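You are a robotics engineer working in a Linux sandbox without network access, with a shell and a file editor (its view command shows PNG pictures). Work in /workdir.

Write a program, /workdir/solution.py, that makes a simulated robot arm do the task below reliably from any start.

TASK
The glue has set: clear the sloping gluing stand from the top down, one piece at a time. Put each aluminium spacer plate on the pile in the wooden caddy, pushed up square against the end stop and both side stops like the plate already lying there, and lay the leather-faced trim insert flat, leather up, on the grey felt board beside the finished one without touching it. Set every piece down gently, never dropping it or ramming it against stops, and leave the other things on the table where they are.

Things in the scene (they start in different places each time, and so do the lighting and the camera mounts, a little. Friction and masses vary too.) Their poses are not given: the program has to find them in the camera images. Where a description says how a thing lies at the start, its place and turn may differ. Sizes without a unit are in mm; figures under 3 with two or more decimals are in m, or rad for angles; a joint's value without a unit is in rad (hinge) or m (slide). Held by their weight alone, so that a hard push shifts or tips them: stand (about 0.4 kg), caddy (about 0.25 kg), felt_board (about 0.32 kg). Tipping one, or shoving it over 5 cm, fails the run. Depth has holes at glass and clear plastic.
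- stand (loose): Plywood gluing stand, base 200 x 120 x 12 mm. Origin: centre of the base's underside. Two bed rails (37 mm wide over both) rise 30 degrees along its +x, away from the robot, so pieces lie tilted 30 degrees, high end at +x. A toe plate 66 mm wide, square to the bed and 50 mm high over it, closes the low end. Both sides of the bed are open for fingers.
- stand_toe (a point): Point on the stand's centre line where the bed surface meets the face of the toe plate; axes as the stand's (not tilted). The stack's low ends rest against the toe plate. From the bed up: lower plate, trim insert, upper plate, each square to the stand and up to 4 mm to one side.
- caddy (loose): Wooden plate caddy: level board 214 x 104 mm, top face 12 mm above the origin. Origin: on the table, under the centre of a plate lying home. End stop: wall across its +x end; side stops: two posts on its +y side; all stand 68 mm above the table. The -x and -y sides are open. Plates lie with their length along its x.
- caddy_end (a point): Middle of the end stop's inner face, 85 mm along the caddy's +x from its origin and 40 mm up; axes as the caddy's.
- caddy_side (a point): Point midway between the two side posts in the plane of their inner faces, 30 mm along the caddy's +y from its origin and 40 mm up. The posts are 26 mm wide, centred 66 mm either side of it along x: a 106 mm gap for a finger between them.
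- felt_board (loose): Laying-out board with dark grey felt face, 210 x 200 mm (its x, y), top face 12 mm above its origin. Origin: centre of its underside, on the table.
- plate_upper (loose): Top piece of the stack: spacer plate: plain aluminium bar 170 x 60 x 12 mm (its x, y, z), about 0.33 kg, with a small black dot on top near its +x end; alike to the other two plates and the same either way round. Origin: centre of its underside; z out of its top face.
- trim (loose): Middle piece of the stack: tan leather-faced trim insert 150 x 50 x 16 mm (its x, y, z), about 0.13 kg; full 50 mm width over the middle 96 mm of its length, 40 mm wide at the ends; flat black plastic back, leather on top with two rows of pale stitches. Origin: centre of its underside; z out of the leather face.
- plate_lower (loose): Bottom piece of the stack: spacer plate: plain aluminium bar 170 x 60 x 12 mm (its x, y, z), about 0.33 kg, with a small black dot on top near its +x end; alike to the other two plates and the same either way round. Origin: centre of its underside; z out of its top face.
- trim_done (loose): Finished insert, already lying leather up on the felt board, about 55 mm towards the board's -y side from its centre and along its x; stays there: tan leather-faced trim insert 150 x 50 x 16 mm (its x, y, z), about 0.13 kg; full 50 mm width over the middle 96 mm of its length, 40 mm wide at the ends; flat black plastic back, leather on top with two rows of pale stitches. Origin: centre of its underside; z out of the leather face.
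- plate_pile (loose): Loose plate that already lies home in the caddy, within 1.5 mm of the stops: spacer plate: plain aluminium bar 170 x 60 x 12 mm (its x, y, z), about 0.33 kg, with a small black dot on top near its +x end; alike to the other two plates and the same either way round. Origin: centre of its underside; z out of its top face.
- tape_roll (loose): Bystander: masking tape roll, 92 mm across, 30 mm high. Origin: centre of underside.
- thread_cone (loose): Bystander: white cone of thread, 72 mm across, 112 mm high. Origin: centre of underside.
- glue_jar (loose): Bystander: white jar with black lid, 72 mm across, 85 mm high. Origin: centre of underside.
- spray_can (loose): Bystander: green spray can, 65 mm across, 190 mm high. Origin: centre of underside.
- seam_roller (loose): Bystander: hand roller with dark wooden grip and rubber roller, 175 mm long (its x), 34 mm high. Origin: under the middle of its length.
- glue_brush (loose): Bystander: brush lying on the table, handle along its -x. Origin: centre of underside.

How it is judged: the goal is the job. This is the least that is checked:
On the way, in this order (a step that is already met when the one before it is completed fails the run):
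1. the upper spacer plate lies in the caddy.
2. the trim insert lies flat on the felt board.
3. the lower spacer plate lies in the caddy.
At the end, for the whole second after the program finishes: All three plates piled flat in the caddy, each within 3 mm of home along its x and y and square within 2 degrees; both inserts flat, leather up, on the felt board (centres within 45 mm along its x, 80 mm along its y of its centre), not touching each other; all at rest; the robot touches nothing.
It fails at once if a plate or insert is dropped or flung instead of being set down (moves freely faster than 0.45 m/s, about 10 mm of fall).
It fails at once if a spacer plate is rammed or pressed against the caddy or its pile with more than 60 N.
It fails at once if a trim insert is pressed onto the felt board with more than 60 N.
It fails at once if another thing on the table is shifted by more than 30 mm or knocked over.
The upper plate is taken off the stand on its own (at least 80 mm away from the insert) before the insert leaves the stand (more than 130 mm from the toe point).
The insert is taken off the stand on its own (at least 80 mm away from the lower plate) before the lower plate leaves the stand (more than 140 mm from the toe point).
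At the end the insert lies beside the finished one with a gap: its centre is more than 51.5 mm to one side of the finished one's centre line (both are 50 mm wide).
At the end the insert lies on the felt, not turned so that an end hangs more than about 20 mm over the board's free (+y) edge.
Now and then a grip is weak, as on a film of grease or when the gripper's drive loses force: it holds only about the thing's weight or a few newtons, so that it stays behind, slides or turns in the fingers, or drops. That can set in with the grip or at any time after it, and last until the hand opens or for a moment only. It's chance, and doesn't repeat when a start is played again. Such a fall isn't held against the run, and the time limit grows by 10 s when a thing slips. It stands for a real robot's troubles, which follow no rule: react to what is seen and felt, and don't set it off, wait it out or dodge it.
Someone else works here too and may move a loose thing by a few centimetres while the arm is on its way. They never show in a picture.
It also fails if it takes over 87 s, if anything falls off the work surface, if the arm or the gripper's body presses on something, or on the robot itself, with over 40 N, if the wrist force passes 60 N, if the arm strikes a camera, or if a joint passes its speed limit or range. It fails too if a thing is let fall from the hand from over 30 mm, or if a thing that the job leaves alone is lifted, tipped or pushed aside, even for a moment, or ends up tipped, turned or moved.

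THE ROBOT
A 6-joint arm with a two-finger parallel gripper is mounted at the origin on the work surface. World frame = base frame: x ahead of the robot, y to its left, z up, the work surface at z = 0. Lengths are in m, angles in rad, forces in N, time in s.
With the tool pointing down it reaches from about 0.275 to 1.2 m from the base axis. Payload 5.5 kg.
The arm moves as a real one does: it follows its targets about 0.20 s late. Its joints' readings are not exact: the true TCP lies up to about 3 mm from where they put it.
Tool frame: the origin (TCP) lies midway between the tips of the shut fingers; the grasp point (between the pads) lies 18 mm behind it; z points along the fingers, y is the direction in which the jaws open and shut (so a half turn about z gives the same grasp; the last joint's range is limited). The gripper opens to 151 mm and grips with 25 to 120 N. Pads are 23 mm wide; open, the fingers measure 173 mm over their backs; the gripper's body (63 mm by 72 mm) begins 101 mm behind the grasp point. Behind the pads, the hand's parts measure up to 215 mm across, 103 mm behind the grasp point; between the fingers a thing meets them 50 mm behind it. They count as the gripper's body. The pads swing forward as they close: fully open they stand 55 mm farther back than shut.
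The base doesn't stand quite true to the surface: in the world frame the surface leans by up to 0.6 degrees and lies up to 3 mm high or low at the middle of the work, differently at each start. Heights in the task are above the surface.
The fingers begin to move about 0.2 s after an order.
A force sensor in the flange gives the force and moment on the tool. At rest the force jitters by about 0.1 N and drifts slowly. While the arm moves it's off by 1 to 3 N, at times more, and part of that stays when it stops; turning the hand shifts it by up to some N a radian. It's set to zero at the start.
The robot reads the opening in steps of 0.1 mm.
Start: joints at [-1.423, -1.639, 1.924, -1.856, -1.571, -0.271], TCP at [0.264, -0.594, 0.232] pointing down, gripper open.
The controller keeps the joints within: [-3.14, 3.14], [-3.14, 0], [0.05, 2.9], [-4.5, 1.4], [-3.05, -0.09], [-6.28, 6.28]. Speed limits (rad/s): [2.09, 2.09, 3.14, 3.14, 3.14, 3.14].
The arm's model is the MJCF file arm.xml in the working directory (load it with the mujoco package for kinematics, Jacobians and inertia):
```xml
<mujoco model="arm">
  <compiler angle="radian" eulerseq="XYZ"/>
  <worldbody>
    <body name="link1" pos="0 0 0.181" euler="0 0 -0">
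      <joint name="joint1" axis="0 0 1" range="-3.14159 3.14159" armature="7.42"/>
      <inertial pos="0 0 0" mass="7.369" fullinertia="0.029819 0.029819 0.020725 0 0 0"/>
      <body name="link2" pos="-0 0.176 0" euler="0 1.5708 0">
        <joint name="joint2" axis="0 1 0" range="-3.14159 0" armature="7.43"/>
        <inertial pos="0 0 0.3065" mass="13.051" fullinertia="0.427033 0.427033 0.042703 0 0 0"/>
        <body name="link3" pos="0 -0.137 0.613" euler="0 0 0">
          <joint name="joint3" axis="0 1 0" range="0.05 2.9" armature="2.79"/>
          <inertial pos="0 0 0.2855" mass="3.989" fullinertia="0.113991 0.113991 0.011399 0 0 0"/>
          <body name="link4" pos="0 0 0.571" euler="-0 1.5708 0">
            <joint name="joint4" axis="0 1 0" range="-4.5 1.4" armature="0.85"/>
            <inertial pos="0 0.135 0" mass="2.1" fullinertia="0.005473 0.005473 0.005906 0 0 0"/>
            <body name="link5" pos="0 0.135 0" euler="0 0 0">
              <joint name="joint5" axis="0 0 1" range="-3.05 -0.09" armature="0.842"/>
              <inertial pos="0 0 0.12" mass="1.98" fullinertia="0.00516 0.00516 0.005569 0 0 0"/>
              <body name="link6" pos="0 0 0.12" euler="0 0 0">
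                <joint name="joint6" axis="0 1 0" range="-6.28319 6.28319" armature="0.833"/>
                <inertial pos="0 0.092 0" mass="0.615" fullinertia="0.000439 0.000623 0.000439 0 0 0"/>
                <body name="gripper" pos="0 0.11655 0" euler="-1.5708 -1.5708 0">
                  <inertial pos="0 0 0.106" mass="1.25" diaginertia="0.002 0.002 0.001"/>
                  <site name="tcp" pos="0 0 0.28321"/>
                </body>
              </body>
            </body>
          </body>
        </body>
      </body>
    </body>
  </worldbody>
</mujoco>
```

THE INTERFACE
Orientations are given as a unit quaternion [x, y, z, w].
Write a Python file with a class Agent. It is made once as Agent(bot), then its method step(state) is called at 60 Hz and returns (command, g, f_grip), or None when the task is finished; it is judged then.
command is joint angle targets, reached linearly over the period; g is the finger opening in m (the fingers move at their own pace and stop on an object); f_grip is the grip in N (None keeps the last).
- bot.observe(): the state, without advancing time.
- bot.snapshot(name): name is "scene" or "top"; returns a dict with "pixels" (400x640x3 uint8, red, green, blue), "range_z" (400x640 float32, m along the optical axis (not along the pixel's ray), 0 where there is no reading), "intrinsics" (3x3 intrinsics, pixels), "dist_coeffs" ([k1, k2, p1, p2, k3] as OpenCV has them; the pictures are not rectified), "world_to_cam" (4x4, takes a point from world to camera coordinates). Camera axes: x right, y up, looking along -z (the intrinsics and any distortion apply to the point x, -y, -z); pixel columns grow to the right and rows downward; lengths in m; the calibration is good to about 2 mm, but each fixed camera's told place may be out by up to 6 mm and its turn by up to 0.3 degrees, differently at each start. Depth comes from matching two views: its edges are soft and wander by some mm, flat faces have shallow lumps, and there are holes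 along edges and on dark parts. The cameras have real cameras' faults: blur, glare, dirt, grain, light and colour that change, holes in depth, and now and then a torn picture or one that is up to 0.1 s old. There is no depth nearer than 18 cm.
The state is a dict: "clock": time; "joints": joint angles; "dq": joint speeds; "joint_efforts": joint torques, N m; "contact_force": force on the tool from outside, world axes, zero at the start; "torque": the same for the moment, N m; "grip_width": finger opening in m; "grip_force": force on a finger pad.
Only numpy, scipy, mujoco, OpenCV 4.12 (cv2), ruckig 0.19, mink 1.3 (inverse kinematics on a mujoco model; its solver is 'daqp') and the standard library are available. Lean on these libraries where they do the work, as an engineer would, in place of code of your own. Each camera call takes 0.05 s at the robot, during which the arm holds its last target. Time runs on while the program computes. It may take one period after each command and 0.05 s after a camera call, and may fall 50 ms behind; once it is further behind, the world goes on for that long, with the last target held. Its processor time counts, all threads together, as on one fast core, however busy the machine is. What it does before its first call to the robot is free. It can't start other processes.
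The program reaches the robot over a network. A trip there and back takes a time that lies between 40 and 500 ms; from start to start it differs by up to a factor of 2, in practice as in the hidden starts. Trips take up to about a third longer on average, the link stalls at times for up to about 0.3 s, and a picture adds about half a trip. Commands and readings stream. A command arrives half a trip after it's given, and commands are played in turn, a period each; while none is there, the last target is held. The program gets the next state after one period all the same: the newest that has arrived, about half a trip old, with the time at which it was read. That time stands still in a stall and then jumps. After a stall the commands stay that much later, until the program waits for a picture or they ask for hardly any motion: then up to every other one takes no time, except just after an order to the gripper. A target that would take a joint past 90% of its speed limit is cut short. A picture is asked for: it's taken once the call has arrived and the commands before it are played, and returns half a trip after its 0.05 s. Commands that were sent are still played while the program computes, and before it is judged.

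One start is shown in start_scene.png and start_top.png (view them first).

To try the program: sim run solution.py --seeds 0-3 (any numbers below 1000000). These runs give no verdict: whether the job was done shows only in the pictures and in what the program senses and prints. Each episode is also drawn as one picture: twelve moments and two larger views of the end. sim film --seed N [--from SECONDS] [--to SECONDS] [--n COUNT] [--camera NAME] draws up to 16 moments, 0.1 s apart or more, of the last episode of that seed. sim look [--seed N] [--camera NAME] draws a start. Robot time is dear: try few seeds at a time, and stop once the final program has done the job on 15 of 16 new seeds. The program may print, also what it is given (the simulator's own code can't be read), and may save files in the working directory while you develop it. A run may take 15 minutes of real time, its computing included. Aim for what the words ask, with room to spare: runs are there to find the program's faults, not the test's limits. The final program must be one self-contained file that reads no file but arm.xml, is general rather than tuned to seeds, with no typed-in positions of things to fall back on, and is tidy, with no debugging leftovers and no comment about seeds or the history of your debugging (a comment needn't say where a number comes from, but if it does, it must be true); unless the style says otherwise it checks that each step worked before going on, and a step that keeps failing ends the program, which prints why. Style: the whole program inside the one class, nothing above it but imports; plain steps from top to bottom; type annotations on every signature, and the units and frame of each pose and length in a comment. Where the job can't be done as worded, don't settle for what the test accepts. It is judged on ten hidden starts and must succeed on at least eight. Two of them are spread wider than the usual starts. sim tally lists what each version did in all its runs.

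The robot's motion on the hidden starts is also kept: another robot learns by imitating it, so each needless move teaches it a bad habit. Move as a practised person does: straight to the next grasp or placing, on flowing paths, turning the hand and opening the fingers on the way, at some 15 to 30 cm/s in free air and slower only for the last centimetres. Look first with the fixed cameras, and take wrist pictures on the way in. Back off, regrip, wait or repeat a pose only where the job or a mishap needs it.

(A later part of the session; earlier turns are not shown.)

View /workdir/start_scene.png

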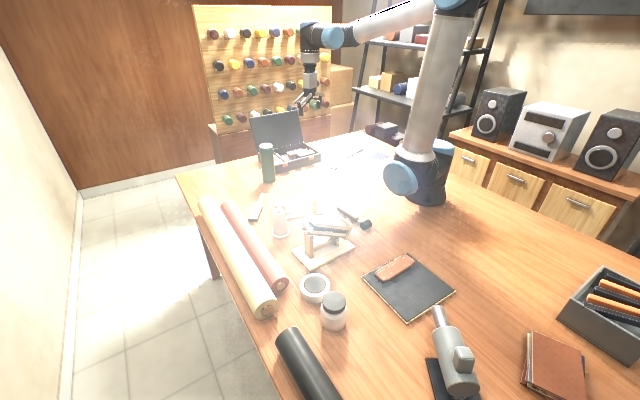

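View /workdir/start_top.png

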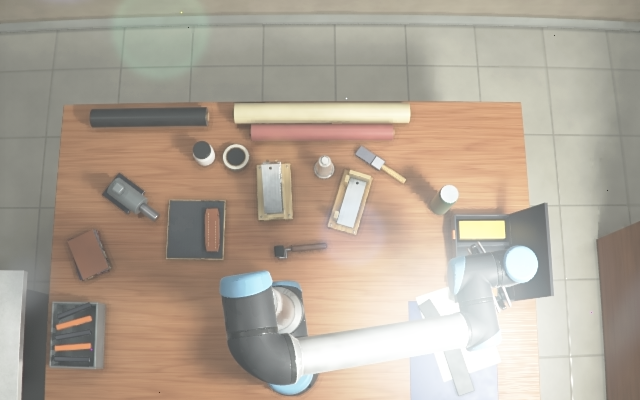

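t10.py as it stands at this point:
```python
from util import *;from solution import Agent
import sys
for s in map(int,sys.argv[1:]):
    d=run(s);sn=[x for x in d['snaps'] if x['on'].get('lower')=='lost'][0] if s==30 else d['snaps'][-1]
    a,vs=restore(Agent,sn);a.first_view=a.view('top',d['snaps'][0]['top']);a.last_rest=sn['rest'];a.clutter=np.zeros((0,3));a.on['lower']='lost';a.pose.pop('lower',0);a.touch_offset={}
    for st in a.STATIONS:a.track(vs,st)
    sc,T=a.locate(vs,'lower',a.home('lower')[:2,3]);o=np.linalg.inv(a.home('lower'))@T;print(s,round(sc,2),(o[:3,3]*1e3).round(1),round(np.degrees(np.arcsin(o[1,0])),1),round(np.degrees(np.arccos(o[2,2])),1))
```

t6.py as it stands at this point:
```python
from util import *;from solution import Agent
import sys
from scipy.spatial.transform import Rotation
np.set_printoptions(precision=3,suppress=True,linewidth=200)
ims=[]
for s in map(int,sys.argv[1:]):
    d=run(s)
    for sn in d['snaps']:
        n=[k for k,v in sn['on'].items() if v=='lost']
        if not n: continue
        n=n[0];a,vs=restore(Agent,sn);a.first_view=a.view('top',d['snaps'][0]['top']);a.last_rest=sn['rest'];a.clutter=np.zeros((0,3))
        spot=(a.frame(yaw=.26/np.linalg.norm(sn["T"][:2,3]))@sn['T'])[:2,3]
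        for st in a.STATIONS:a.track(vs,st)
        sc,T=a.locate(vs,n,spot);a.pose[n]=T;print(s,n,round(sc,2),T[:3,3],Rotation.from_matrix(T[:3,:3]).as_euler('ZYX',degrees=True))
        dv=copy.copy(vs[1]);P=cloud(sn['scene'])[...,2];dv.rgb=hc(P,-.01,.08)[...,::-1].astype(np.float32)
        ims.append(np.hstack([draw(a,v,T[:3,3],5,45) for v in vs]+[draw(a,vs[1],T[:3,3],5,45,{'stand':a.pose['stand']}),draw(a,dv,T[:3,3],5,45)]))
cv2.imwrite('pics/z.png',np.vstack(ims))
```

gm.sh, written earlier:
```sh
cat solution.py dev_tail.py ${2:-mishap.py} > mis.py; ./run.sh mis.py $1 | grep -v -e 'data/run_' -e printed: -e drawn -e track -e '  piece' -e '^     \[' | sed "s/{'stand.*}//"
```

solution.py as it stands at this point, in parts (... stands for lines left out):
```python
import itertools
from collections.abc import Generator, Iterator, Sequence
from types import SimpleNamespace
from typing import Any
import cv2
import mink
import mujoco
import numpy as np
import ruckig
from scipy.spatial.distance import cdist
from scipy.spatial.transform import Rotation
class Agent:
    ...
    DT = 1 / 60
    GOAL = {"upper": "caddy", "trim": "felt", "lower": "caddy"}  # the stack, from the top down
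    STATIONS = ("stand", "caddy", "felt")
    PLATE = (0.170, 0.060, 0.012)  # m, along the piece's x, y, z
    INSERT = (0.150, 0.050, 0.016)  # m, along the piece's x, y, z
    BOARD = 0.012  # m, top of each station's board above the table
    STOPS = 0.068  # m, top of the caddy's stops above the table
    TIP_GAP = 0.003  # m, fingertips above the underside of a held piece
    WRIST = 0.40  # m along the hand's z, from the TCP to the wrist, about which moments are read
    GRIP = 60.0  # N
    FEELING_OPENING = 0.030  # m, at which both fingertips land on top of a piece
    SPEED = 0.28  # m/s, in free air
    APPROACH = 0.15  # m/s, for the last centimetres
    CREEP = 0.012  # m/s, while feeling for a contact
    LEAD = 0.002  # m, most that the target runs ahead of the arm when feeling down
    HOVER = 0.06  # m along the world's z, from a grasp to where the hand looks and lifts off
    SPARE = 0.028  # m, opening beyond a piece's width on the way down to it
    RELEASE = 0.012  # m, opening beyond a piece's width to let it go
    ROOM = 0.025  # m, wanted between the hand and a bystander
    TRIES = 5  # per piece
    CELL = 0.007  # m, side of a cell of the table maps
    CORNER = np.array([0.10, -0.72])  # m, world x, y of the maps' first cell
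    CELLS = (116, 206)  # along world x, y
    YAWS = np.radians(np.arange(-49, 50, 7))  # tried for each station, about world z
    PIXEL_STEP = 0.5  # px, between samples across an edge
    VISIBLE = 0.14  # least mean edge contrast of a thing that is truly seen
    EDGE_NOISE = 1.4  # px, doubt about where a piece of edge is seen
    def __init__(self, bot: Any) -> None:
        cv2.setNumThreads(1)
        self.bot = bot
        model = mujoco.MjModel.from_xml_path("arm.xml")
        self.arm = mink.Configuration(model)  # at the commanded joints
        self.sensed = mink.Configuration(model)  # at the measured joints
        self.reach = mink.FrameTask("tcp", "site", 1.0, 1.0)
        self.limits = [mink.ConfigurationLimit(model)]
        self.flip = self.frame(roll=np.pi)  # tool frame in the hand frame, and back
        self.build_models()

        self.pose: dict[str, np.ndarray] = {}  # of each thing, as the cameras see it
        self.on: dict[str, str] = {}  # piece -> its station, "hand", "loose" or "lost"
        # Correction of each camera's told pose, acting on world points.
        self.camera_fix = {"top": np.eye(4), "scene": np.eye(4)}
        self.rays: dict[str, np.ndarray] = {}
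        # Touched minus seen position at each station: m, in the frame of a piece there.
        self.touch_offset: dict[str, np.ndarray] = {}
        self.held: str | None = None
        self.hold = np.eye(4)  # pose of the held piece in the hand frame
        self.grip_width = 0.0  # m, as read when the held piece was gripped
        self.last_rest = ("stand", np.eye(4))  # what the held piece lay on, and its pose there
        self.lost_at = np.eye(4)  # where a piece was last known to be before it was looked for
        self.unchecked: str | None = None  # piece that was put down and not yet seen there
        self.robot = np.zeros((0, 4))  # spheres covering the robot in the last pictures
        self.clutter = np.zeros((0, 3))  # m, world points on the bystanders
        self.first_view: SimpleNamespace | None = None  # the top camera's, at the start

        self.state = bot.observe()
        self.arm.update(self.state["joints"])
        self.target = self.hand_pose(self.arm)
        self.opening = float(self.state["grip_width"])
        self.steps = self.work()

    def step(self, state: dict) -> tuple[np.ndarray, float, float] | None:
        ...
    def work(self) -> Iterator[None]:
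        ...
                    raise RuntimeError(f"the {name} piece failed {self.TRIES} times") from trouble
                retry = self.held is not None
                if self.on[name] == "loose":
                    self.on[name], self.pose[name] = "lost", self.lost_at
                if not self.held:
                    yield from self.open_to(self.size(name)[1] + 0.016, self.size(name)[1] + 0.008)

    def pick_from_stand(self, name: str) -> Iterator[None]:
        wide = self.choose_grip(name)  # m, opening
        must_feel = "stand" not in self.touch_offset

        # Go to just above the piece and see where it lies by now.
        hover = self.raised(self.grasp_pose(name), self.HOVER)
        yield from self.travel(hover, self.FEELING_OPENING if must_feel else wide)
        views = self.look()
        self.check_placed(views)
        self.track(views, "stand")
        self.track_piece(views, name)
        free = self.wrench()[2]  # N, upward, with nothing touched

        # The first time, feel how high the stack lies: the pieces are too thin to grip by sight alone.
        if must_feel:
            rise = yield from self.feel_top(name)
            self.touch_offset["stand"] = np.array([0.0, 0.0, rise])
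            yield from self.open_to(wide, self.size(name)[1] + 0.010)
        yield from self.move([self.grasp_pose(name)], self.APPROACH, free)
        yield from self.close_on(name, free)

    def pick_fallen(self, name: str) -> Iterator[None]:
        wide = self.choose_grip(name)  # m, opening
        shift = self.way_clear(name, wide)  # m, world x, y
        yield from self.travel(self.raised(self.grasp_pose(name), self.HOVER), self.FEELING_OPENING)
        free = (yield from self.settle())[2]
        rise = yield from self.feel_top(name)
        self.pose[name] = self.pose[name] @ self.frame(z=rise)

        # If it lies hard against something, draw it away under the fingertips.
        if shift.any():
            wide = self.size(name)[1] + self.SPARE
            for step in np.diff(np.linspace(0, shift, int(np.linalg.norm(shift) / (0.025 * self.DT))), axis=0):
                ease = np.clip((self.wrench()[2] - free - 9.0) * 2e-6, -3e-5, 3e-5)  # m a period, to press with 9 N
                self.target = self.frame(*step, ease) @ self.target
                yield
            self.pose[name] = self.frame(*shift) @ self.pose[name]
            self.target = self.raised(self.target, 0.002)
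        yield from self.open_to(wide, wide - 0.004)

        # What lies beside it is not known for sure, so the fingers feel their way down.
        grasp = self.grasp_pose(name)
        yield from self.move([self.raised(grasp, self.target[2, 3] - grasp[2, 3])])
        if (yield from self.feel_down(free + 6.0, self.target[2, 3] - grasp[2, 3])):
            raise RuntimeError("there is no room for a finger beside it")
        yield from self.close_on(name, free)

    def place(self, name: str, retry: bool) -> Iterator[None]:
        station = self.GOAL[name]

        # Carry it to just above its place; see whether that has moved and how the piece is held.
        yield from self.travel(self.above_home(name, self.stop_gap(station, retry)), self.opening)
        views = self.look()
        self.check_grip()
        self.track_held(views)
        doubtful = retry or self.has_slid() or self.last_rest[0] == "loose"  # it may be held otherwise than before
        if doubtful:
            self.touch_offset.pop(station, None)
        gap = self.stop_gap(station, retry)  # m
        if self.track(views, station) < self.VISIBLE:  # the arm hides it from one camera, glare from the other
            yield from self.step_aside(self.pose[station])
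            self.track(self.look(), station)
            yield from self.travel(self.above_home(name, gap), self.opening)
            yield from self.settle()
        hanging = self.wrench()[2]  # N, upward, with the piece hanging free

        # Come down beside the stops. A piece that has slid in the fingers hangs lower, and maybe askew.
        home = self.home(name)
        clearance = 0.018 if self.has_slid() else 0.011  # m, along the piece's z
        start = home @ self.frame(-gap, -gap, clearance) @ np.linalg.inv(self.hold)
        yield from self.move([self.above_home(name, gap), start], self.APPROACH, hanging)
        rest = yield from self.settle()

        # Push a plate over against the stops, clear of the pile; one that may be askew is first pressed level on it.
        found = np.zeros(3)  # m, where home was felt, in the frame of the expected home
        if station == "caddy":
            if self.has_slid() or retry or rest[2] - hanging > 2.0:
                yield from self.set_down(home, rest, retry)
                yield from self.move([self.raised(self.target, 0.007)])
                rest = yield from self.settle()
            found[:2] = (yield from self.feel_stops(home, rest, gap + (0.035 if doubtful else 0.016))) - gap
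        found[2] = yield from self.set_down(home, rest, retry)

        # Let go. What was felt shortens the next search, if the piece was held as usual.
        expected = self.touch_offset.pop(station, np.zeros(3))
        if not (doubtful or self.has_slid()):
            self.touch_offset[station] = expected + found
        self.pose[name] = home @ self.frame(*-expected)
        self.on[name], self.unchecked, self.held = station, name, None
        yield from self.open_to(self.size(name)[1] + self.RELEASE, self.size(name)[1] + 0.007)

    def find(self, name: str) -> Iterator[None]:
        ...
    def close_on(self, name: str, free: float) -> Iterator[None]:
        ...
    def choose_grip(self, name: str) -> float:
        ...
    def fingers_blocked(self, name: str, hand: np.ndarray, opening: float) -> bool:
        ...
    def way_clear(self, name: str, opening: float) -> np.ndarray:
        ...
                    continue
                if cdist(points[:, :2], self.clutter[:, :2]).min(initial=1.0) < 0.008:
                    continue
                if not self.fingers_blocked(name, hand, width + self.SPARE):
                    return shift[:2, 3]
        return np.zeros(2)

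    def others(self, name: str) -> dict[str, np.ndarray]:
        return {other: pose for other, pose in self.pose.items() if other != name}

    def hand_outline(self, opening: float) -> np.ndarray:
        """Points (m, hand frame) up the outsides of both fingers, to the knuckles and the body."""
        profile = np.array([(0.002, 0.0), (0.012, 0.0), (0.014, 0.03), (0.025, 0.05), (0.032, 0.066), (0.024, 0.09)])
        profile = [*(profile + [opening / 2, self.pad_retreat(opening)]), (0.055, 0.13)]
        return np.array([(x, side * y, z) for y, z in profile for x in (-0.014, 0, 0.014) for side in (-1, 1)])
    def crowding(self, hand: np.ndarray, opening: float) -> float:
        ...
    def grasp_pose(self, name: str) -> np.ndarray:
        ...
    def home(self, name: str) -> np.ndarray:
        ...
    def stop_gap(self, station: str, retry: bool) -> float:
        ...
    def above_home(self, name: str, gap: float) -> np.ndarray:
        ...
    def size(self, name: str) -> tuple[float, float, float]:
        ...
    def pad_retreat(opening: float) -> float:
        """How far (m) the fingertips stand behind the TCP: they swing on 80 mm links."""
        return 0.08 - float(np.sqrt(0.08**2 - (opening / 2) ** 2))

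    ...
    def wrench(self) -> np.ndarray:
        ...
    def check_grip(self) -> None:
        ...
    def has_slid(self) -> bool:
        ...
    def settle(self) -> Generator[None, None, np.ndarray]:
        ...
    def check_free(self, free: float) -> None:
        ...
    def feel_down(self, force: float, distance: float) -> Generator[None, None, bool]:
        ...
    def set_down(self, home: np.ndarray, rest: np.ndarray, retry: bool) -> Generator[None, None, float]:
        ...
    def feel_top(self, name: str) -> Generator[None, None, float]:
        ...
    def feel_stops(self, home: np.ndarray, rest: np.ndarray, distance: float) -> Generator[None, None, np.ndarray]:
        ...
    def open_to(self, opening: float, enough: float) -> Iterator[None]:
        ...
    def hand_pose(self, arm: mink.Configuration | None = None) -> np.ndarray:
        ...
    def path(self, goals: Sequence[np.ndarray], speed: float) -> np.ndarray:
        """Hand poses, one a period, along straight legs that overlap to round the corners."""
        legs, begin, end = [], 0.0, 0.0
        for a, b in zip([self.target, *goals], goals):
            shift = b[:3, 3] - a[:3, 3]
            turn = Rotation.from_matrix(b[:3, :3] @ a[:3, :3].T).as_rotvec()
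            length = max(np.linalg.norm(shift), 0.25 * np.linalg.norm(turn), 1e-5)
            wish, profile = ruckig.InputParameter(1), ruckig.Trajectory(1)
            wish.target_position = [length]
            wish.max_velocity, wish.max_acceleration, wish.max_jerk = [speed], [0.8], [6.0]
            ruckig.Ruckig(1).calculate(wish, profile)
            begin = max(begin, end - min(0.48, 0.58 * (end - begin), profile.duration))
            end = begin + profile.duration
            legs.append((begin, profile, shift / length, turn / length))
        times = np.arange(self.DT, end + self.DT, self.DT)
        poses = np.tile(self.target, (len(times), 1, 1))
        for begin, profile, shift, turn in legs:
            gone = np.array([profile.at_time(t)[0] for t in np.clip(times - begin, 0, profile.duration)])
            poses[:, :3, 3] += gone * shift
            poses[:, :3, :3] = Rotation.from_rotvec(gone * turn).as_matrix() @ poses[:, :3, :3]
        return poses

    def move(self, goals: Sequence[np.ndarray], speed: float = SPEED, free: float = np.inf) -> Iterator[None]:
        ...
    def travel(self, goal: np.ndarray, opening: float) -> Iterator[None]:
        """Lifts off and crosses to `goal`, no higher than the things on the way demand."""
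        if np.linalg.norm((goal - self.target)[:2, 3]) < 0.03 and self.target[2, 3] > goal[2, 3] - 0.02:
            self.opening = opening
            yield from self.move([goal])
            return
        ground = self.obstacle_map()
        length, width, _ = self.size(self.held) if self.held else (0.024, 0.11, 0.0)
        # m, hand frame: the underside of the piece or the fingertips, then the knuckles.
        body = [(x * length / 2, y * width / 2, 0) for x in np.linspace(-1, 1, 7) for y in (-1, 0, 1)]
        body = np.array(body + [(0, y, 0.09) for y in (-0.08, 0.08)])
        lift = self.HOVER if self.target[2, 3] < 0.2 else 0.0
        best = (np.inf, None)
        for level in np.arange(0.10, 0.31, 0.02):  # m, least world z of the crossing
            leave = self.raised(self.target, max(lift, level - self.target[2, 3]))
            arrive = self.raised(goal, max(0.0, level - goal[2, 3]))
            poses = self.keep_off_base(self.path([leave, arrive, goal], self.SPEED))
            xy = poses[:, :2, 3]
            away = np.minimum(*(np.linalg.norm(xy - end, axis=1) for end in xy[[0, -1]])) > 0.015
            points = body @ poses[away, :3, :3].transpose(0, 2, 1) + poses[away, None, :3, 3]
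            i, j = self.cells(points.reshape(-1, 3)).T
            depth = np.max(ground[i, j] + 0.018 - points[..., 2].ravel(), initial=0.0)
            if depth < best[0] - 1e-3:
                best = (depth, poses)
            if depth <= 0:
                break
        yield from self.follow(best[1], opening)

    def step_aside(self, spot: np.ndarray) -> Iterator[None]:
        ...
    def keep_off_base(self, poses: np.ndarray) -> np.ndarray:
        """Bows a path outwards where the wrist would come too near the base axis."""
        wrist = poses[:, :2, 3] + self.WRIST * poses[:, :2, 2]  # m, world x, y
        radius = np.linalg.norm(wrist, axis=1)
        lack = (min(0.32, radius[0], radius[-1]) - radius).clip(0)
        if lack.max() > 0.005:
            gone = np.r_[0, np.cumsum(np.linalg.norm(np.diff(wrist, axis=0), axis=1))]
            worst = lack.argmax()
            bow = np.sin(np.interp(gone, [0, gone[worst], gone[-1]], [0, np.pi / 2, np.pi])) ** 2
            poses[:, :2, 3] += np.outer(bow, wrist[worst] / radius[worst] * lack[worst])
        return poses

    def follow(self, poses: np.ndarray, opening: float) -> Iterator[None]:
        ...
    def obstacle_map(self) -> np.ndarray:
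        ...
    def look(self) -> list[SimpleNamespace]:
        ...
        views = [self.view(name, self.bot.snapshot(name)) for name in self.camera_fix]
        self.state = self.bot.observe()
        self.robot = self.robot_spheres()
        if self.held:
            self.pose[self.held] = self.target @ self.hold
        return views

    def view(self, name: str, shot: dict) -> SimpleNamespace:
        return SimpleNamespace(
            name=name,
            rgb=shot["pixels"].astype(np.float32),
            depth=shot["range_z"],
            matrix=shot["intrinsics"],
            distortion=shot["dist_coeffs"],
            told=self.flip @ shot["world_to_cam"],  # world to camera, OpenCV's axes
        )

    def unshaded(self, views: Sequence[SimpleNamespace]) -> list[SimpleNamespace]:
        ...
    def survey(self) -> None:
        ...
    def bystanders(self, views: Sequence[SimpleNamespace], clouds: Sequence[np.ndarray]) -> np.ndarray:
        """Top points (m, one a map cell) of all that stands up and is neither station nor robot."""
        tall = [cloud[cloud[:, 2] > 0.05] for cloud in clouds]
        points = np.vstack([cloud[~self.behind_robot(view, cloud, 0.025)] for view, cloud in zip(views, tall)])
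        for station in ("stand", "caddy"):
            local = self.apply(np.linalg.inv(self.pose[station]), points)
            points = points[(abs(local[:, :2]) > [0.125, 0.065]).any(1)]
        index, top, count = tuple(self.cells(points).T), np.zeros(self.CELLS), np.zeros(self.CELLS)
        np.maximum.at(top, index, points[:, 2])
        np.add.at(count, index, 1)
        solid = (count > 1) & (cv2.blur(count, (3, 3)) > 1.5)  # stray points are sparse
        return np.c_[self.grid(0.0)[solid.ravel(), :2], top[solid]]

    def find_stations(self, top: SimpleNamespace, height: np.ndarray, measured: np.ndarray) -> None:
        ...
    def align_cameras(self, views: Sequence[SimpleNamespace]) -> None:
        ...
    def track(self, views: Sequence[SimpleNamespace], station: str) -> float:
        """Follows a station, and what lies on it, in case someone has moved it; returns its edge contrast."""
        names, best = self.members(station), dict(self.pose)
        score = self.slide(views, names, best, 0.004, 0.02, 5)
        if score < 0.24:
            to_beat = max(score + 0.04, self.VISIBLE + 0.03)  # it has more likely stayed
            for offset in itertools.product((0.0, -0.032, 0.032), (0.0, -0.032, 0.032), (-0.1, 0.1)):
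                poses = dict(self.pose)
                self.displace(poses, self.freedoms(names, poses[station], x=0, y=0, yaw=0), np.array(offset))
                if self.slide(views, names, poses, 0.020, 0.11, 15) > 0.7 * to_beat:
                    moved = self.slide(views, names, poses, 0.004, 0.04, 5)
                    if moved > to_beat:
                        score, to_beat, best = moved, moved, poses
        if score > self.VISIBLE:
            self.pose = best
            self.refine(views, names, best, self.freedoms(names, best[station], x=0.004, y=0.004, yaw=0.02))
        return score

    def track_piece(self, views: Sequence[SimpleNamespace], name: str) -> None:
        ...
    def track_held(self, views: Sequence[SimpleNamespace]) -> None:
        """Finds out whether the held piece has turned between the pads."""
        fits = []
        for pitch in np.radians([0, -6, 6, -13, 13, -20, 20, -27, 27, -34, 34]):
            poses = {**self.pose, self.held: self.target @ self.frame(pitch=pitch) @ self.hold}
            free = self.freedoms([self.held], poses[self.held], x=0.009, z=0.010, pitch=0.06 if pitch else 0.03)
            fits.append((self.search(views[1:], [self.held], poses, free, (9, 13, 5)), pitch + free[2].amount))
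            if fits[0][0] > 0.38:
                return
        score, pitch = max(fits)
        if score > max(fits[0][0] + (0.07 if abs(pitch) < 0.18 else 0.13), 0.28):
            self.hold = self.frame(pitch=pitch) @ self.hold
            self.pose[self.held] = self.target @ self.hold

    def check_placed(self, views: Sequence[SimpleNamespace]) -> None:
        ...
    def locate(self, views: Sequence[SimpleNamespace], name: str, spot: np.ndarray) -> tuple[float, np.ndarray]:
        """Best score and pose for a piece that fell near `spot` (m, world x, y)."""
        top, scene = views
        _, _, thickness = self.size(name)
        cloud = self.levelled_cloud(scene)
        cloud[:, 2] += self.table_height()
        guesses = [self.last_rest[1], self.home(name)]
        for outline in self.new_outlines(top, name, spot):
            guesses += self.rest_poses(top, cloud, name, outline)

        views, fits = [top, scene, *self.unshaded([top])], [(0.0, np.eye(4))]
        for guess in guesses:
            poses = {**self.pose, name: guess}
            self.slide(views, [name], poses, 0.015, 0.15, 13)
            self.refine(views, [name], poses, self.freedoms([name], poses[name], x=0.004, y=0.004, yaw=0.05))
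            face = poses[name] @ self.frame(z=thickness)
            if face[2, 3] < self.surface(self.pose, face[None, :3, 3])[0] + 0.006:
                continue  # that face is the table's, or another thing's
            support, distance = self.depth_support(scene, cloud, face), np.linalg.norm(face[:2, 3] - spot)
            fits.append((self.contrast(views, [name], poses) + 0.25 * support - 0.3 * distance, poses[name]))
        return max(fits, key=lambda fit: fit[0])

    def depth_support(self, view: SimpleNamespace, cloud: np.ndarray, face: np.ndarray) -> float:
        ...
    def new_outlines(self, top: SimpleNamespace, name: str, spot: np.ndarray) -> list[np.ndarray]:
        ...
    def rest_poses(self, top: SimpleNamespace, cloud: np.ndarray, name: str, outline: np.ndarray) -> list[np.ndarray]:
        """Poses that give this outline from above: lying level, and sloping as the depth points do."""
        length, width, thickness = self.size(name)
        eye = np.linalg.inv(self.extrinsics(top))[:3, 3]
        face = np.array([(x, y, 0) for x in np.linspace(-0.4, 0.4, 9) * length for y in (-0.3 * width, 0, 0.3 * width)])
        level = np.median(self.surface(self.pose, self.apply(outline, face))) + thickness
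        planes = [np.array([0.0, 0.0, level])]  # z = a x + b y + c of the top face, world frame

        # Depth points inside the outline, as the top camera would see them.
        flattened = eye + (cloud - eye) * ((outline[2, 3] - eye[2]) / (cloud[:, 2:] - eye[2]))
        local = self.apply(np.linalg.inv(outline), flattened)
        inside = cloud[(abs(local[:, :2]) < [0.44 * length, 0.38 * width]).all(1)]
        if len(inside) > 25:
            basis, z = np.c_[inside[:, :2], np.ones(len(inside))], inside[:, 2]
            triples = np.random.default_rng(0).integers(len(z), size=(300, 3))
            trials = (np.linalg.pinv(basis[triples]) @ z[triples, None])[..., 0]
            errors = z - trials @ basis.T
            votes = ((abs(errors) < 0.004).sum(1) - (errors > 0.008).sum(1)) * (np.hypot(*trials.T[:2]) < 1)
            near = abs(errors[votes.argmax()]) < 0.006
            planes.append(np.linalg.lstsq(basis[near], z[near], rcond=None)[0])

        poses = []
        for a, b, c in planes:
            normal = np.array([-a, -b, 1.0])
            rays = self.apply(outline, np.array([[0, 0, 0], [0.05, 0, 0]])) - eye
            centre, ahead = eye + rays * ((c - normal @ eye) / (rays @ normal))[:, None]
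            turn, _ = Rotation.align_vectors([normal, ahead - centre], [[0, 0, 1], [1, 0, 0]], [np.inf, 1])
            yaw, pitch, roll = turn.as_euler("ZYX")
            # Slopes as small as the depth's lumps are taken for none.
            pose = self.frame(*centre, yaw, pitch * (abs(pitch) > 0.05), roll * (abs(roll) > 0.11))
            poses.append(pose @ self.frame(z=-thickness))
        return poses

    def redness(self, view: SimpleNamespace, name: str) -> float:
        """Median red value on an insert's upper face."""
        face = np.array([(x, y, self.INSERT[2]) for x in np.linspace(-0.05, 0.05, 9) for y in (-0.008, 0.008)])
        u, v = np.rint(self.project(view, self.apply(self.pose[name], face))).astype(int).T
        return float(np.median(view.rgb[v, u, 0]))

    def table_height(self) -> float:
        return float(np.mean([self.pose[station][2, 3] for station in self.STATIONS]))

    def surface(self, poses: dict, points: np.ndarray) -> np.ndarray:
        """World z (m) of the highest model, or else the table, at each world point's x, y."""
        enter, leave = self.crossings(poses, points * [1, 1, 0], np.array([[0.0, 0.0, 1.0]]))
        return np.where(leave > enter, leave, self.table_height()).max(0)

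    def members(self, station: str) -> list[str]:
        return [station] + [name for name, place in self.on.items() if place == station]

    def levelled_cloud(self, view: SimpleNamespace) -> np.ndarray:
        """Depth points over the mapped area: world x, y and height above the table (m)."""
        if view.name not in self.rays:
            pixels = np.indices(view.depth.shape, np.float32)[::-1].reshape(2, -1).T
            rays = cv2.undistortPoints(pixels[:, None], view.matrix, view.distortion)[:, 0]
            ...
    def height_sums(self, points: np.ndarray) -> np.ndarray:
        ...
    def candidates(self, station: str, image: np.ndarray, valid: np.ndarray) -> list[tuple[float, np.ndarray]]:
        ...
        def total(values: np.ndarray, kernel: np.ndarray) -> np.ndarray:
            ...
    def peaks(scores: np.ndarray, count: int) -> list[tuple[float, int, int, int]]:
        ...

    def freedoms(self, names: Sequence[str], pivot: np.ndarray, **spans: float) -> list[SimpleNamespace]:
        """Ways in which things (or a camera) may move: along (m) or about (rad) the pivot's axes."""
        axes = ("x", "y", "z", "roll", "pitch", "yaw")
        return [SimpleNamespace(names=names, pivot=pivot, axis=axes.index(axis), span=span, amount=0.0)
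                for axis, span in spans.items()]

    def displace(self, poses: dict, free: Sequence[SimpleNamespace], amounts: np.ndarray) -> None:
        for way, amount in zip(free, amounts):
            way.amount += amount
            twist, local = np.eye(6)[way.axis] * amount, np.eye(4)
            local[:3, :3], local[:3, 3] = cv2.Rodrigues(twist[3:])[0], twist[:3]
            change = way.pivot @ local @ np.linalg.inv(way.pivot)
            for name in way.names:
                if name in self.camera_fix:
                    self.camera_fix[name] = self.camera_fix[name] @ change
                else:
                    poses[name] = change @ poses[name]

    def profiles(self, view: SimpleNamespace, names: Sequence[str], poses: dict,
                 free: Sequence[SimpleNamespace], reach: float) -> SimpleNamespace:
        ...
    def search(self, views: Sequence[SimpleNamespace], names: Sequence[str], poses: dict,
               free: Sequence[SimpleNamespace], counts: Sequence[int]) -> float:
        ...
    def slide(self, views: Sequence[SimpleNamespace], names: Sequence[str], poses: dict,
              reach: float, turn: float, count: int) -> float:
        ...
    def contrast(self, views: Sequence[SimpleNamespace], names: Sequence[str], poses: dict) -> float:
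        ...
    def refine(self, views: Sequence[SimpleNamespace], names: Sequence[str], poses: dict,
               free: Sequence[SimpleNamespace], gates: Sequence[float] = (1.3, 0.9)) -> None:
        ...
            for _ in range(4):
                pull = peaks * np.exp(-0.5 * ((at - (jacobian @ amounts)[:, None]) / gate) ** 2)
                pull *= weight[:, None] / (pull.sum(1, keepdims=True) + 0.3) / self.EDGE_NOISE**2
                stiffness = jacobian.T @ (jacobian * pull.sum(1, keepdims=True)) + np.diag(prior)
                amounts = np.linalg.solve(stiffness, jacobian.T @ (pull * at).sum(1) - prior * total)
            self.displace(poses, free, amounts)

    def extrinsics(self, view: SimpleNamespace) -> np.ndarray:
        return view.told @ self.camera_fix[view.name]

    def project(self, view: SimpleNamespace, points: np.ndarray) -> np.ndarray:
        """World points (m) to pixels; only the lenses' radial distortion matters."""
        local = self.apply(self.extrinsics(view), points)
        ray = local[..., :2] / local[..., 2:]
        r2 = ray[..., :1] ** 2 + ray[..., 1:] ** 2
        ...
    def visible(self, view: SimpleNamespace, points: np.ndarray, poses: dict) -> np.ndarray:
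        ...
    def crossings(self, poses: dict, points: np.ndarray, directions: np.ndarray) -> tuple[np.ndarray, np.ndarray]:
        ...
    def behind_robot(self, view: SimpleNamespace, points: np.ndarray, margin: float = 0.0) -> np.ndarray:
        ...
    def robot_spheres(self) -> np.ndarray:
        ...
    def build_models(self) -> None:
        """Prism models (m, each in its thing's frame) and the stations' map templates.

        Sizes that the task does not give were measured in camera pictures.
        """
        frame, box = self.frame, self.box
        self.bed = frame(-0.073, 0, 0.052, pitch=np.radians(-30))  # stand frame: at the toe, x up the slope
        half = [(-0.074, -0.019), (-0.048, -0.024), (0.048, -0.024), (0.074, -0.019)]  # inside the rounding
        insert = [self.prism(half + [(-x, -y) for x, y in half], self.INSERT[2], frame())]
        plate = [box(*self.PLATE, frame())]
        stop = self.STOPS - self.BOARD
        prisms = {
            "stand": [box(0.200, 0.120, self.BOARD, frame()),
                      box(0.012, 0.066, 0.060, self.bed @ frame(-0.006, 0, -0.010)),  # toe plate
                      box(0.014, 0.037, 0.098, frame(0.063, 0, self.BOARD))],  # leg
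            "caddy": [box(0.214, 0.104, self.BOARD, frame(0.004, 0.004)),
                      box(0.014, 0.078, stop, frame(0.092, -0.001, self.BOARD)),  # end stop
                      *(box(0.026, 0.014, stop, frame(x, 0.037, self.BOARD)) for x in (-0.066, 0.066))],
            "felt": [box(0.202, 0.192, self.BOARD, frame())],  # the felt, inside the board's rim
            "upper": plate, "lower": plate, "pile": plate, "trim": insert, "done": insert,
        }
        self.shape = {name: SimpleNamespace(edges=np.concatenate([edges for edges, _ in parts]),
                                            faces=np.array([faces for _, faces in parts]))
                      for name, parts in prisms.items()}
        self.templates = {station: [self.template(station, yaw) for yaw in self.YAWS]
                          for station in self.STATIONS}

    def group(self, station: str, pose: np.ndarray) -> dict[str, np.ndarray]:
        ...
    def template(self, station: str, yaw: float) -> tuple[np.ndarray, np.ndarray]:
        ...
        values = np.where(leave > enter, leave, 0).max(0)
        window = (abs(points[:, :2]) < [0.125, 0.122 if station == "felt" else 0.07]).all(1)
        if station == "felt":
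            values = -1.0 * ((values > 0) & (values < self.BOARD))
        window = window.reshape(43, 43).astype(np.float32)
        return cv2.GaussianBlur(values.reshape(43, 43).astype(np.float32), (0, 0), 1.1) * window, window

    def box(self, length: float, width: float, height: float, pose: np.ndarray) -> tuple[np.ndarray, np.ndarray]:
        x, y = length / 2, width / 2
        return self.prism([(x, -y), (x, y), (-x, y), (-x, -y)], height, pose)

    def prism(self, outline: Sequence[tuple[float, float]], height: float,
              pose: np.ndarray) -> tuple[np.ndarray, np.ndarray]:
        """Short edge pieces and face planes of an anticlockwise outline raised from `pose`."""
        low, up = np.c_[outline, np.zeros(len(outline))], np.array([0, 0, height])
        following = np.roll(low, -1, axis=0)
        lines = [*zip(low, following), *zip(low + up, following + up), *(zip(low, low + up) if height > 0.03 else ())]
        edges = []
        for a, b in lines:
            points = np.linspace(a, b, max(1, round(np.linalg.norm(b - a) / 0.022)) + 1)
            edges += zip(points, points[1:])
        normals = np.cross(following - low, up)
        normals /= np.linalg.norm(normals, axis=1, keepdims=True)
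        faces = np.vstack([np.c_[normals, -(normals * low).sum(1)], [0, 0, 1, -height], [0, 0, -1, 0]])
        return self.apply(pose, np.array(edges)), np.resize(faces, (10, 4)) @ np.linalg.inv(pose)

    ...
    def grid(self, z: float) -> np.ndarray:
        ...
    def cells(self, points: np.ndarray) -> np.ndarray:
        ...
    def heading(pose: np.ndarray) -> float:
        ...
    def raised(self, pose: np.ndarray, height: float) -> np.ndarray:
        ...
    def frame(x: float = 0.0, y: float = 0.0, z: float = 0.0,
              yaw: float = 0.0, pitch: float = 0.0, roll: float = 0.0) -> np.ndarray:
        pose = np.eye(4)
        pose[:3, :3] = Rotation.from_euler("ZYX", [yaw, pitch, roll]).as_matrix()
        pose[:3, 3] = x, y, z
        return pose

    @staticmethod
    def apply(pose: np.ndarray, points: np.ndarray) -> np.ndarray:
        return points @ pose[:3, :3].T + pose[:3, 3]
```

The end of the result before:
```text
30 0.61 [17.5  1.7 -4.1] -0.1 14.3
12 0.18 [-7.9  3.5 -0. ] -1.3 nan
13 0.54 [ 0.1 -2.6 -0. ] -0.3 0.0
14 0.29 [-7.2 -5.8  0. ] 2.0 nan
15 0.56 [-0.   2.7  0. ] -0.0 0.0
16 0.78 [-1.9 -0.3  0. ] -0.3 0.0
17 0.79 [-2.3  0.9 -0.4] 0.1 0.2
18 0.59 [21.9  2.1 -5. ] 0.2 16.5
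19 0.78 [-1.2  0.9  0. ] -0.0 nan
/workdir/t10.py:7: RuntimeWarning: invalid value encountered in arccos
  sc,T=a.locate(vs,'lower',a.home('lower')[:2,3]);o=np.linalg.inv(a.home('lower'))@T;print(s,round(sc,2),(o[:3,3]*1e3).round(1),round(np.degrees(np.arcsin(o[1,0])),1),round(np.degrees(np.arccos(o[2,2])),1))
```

```bash
cd /workdir && export OPENBLAS_NUM_THREADS=1 && cat >> t10.py <<'E'
    top,scene=vs;cl=a.levelled_cloud(scene);cl[:,2]+=a.table_height();name='lower';H=a.home(name);G=[H]
    for ol in a.new_outlines(top,name,H[:2,3]): G+=a.rest_poses(top,cl,name,ol)
    V=[top,scene,*a.unshaded([top])]
    for g in G:
        P={**a.pose,name:g};a.slide(V,[name],P,.015,.15,13);a.refine(V,[name],P,a.freedoms([name],P[name],x=.004,y=.004,yaw=.05));o=np.linalg.inv(H)@P[name]
        print('   ',(o[:3,3]*1e3).round(1),Rotation.from_matrix(o[:3,:3]).as_euler('ZYX',degrees=True).round(1),[round(a.contrast([v],[name],P),2) for v in V],round(a.contrast(V,[name],P),2),round(a.depth_support(scene,cl,P[name]@a.frame(z=.012)),2))
E
sed -i '2i from scipy.spatial.transform import Rotation' t10.py; python t10.py 30 18 2>&1
```

```text
30 0.61 [17.5  1.7 -4.1] -0.1 14.3
    [-1.3 -0.8  0. ] [0.3 0.  0. ] [0.47, -0.11, 0.62] 0.45 0.61
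    [-1.2 -0.8 -0.4] [0.2 0.2 0.2] [0.48, -0.1, 0.62] 0.46 0.57
    [17.5  1.7 -4.1] [ -0.1 -10.1  10.2] [0.56, -0.03, 0.51] 0.44 0.7
    [18.4 -0.6 -0.4] [0.4 0.2 0.2] [0.42, -0.04, 0.44] 0.34 0.62
    [20.4  1.9 -7.3] [ -1.7 -14.8   8.8] [0.47, 0.04, 0.54] 0.43 0.7
    [-23.2  -1.1  -0.4] [0.7 0.2 0.2] [0.46, -0.07, 0.48] 0.38 0.29
    [-19.7  -0.5  -8.7] [ 0.2 -7.1  0.3] [0.51, 0.06, 0.49] 0.44 0.41
    [38.3 -0.7 -0.4] [-0.1  0.2  0.2] [0.39, -0.09, 0.37] 0.28 0.54
    [38.7  1.4 -1.5] [ -2.1 -14.1  12.1] [0.37, -0.03, 0.41] 0.31 0.76
18 0.59 [21.9  2.1 -5. ] 0.2 16.5
    [-0.3  1.1 -0. ] [-0.1  0.   0. ] [0.48, 0.03, 0.47] 0.42 0.5
    [-209.8 -226.   -36.8] [10.2 -0.   0.1] [0.16, 0.01, 0.25] 0.16 -0.71
    [-203.3 -222.8  -48. ] [3.8 6.7 9.1] [0.14, 0.0, 0.19] 0.13 0.62
    [ 0.   1.  -0.4] [-0.3  0.   0.1] [0.48, -0.0, 0.47] 0.42 0.5
    [ 4.8  2.9 -6.8] [  0.  -11.   13.1] [0.24, 0.04, 0.3] 0.26 0.6
    [246.4 161.4 -36.2] [-93.5   0.1  -0. ] [0.22, 0.1, 0.23] 0.21 0.0
    [238.9 187.7   2. ] [-93.1  -0.3  31.4] [0.21, -0.06, 0.23] 0.16 0.05
    [21.   0.8 -0.4] [-0.4  0.   0.1] [0.43, -0.0, 0.43] 0.36 0.51
    [21.9  2.1 -5. ] [  0.2 -13.8   9.1] [0.44, 0.01, 0.5] 0.42 0.69
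```

```bash
cd /workdir && export OPENBLAS_NUM_THREADS=1 && python - <<'E'
t=open('solution.py').read()
def rep(a,b):
    global t
    assert t.count(a)==1,a
    t=t.replace(a,b)
rep("""            if face[2, 3] < self.surface(self.pose, face[None, :3, 3])[0] + 0.006:
                continue  # that face is the table's, or another thing's
""","""            points = self.apply(face, marks)
            above = points[:, 2] - self.surface(self.pose, points)  # m
            if above.min() < 0.001 or above.mean() < 0.006:
                continue  # it would lie inside the table or another thing
""")
rep("""        _, _, thickness = self.size(name)
        cloud = self.levelled_cloud(scene)
""","""        length, width, thickness = self.size(name)
        marks = np.array([(x * length, y * width, 0) for x in np.linspace(-0.44, 0.44, 5) for y in (-0.3, 0.3)])
        cloud = self.levelled_cloud(scene)
""")
open('solution.py','w').write(t)
E
python t10.py 30 16 17 18 19 2>&1 | grep '^[0-9]';python t6.py 20 21 22 23 24 25 28 29 30 31 32 33
```

```text
30 0.61 [-1.3 -0.8  0. ] 0.3 nan
16 0.78 [-1.9 -0.3  0. ] -0.3 0.0
17 0.79 [-2.3  0.9 -0.4] 0.1 0.2
18 0.55 [-0.3  1.1 -0. ] -0.1 0.0
19 0.78 [-1.2  0.9  0. ] -0.0 nan
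20 upper 0.67 [ 0.474 -0.267  0.004] [ 8.492 -6.71  -0.195]
20 trim 0.63 [0.535 0.093 0.001] [9.117 0.    0.   ]
21 upper 0.83 [ 0.471 -0.119 -0.001] [-31.624   0.      0.   ]
21 trim 0.63 [0.487 0.184 0.007] [-9.031 -0.175 10.61 ]
22 upper 0.74 [ 0.569 -0.059 -0.001] [10.715  0.     0.   ]
22 trim 0.57 [0.442 0.333 0.011] [2.661 0.    0.   ]
23 upper 0.76 [ 0.465  0.212 -0.001] [11.831  0.     0.   ]
23 trim 0.49 [ 0.455 -0.137  0.012] [16.112  0.     0.   ]
24 upper 0.67 [0.528 0.267 0.005] [-37.716   0.      0.   ]
24 trim 0.59 [ 0.472 -0.231  0.009] [-31.565   0.      0.   ]
25 upper 0.68 [ 0.5   -0.019  0.015] [-19.637  -8.749   0.139]
25 trim 0.47 [ 0.551 -0.08   0.026] [12.251  0.     0.   ]
28 upper 0.75 [ 0.414 -0.059  0.023] [11.028  0.     0.   ]
28 trim 0.52 [0.389 0.365 0.011] [7.164 0.    0.   ]
29 upper 0.88 [0.529 0.222 0.02 ] [8.974 0.    0.   ]
29 trim 0.39 [ 0.499 -0.285  0.008] [-3.951 -0.383 10.54 ]
30 upper 0.56 [ 0.476 -0.304  0.117] [  7.782 -29.594   1.193]
30 lower 0.62 [ 0.545 -0.036  0.039] [-11.334  -0.175  -0.2  ]
31 upper 0.57 [ 0.568 -0.233  0.118] [  4.014 -29.894  -1.858]
32 trim 0.53 [ 0.588 -0.003  0.096] [ -1.44  -31.063   1.398]
33 upper 0.46 [ 0.503 -0.381  0.116] [ -3.453 -31.555  -1.399]
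```

```bash
cd /workdir && export OPENBLAS_NUM_THREADS=1 && python - <<'E'
t=open('solution.py').read()
def rep(a,b):
    global t
    assert t.count(a)==1,a
    t=t.replace(a,b)
rep("they swing on 80 mm links","they swing as on 80 mm links")
rep("    def pick_from_stand(self, name: str) -> Iterator[None]:\n",'    def pick_from_stand(self, name: str) -> Iterator[None]:\n        """Grips the top piece of the stack."""\n')
rep("    def pick_fallen(self, name: str) -> Iterator[None]:\n",'    def pick_fallen(self, name: str) -> Iterator[None]:\n        """Grips a piece where it has come to lie after a mishap."""\n')
rep("    def place(self, name: str, retry: bool) -> Iterator[None]:\n",'    def place(self, name: str, retry: bool) -> Iterator[None]:\n        """Puts the held piece in its place and lets go; `retry` says that the last attempt failed."""\n')
rep("        self.target = self.hand_pose(self.arm)\n        self.opening = float(self.state[\"grip_width\"])\n","        self.target = self.hand_pose(self.arm)  # commanded pose of the hand\n        self.opening = float(self.state[\"grip_width\"])  # m, commanded\n")
rep("        lift = self.HOVER if self.target[2, 3] < 0.2 else 0.0\n","        lift = self.HOVER if self.target[2, 3] < 0.2 else 0.0  # m, along the world's z\n")
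rep("            depth = np.max(ground[i, j] + 0.018 - points[..., 2].ravel(), initial=0.0)\n","            depth = np.max(ground[i, j] + 0.018 - points[..., 2].ravel(), initial=0.0)  # m, of clearance lacking\n")
rep("        lack = (min(0.32, radius[0], radius[-1]) - radius).clip(0)\n","        lack = (min(0.32, radius[0], radius[-1]) - radius).clip(0)  # m\n")
rep("            length = max(np.linalg.norm(shift), 0.25 * np.linalg.norm(turn), 1e-5)\n","            length = max(np.linalg.norm(shift), 0.25 * np.linalg.norm(turn), 1e-5)  # m; a radian counts as 0.25 m\n")
rep("        legs, begin, end = [], 0.0, 0.0\n","        legs, begin, end = [], 0.0, 0.0  # s\n")
rep("        marks = np.array([(x * length, y * width, 0) for x in np.linspace(-0.44, 0.44, 5) for y in (-0.3, 0.3)])\n        cloud = self.levelled_cloud(scene)\n","        # m, points on the top face, in its own frame.\n        marks = np.array([(x * length, y * width, 0) for x in np.linspace(-0.44, 0.44, 5) for y in (-0.3, 0.3)])\n        cloud = self.levelled_cloud(scene)  # m, world\n")
rep("""        eye = np.linalg.inv(self.extrinsics(top))[:3, 3]
""","""        eye = np.linalg.inv(self.extrinsics(top))[:3, 3]  # m, world
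        # m, points on the top face, in its own frame.
""")
rep("self.apply(outline, face))) + thickness\n","self.apply(outline, face))) + thickness  # m, world z\n")
rep("    def table_height(self) -> float:\n",'    def table_height(self) -> float:\n        """World z (m) of the table."""\n')
rep("    def members(self, station: str) -> list[str]:\n",'    def members(self, station: str) -> list[str]:\n        """A station and the pieces that lie on it."""\n')
rep("    def others(self, name: str) -> dict[str, np.ndarray]:\n",'    def others(self, name: str) -> dict[str, np.ndarray]:\n        """Poses of all things but this one."""\n')
rep("    def view(self, name: str, shot: dict) -> SimpleNamespace:\n",'    def view(self, name: str, shot: dict) -> SimpleNamespace:\n        """A picture with its calibration; depth in m along the optical axis."""\n')
rep("amounts: np.ndarray) -> None:\n        for way",'amounts: np.ndarray) -> None:\n        """Moves things, or corrects a camera, by an amount (m or rad) of each freedom."""\n        for way')
rep("    def extrinsics(self, view: SimpleNamespace) -> np.ndarray:\n",'    def extrinsics(self, view: SimpleNamespace) -> np.ndarray:\n        """Corrected transform from the world frame to the camera\'s."""\n')
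rep("height: float, pose: np.ndarray) -> tuple[np.ndarray, np.ndarray]:\n        x, y",'height: float, pose: np.ndarray) -> tuple[np.ndarray, np.ndarray]:\n        """A rectangular prism (m) standing centred on `pose`, given in its thing\'s frame."""\n        x, y')
rep("of an anticlockwise outline raised from `pose`.","(m, the thing's frame) of an anticlockwise outline raised from `pose`.")
rep("roll: float = 0.0) -> np.ndarray:\n",'roll: float = 0.0) -> np.ndarray:\n        """A pose from a shift (m) and turns (rad) about z, then the new y, then the new x."""\n')
rep("    def apply(pose: np.ndarray, points: np.ndarray) -> np.ndarray:\n",'    def apply(pose: np.ndarray, points: np.ndarray) -> np.ndarray:\n        """Takes points (m) from a pose\'s own frame to the frame in which it is given."""\n')
rep("            local = self.apply(np.linalg.inv(self.pose[station]), points)\n","            local = self.apply(np.linalg.inv(self.pose[station]), points)  # m, station frame\n")
rep("            for offset in itertools.product((0.0, -0.032","            # Starting points around the old place: m along the station's x and y, rad about its z.\n            for offset in itertools.product((0.0, -0.032")
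rep("        for pitch in np.radians([0, -6, 6, -13, 13, -20, 20, -27, 27, -34, 34]):\n","        for pitch in np.radians([0, -6, 6, -13, 13, -20, 20, -27, 27, -34, 34]):  # about the hand's y\n")
rep("        stop = self.STOPS - self.BOARD\n","        stop = self.STOPS - self.BOARD  # m, height of the stops on the board\n")
open('solution.py','w').write(t)
import ast
for n in ast.walk(ast.parse(t)):
    if isinstance(n,ast.FunctionDef):
        if n.returns is None or any(a.annotation is None and a.arg!='self' for a in n.args.args): print('unannotated',n.name)
        if t.count(n.name)<2: print('unused',n.name)
E
awk 'length>120' solution.py; python -m pyflakes solution.py 2>&1 | head -3; bash gm.sh 26,30 mishap2.py
```

```text
unused __init__
seed 26: ran (77.73 s, 1.46 s of it while the program computed)
  peaks (forces smoothed over 0.04 s; joint_speed as a share of its limit): {'wrist_N': 23.56, 'joint_speed': 0.46}
    KIND 2
    LEFT upper [ 0.595 -0.084  0.05 ] 11.0
    Trouble with the upper piece: staged
    15.3 LOCATE upper [ 0.574 -0.051] 0.55 [ 0.594 -0.078  0.045] [ 10.6 -13.6   0. ]
    CLEAR [0. 0.] False 0.088 -0.0
       END CONTACT
    29.5 PUT upper  dw -0.2 along 0 crowd 0
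       placed upper [0.49, 0.49]
    KIND 1
    LEFT trim [0.463 0.419 0.027] 10.0
    Trouble with the trim piece: staged
    45.5 LOCATE trim [0.44  0.421] 0.61 [0.462 0.422 0.01 ] [10.1  0.   0. ]
    CLEAR [0. 0.] False 0.078 -0.0
    59.2 PUT trim  dw -0.2 along 0 crowd 0
    CROOKED -0.1
       placed trim [0.43, 0.42]
    HOLD [[ 0.995  0.    -0.105 -0.   ]
    75.0 PUT lower  dw -1.3 along 0 crowd 0
       placed lower [0.27, 0.21]
    Done: both plates are home and the insert lies on the felt.
seed 30: ran (93.09 s, 2.8 s of it while the program computed)
  peaks (forces smoothed over 0.04 s; joint_speed as a share of its limit): {'wrist_N': 31.13, 'joint_speed': 0.46}
    KIND 1
    LEFT upper [ 0.514 -0.061  0.023] -22.0
    Trouble with the upper piece: staged
    15.4 LOCATE upper [ 0.54  -0.084] 0.69 [ 0.512 -0.059  0.021] [-20.9   0.    0. ]
    CLEAR [0. 0.] False 0.088 -0.0
    29.6 PUT upper  dw -0.1 along 0 crowd 0
       placed upper [0.34, 0.33]
    KIND 1
    LEFT trim [0.48  0.343 0.026] 6.8
    Trouble with the trim piece: staged
    45.4 LOCATE trim [0.475 0.346] 0.54 [0.478 0.343 0.009] [7.1 0.  0. ]
    CLEAR [0. 0.] False 0.064 -0.0
    Trouble with the trim piece: it slipped out of the fingers
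    57.5 LOCATE trim [0.478 0.343] 0.62 [0.478 0.343 0.008] [7.2 0.  0. ]
    CLEAR [0. 0.] False 0.064 -0.0
    70.9 PUT trim  dw -0.1 along 0 crowd 0
    CROOKED -0.1
       placed trim [0.33, 0.37]
       END CONTACT
       END CONTACT
    86.7 PUT lower  dw -1.2 along 0 crowd 0
       placed lower [0.15, 0.32]
    Trouble with the lower piece: the lower piece has not stayed in its place
    90.1 LOCATE lower [ 0.545 -0.04 ] 0.68 [ 0.544 -0.037  0.035] [-12.1  -0.2  -0.2]
    Done: both plates are home and the insert lies on the felt.
2 run
```

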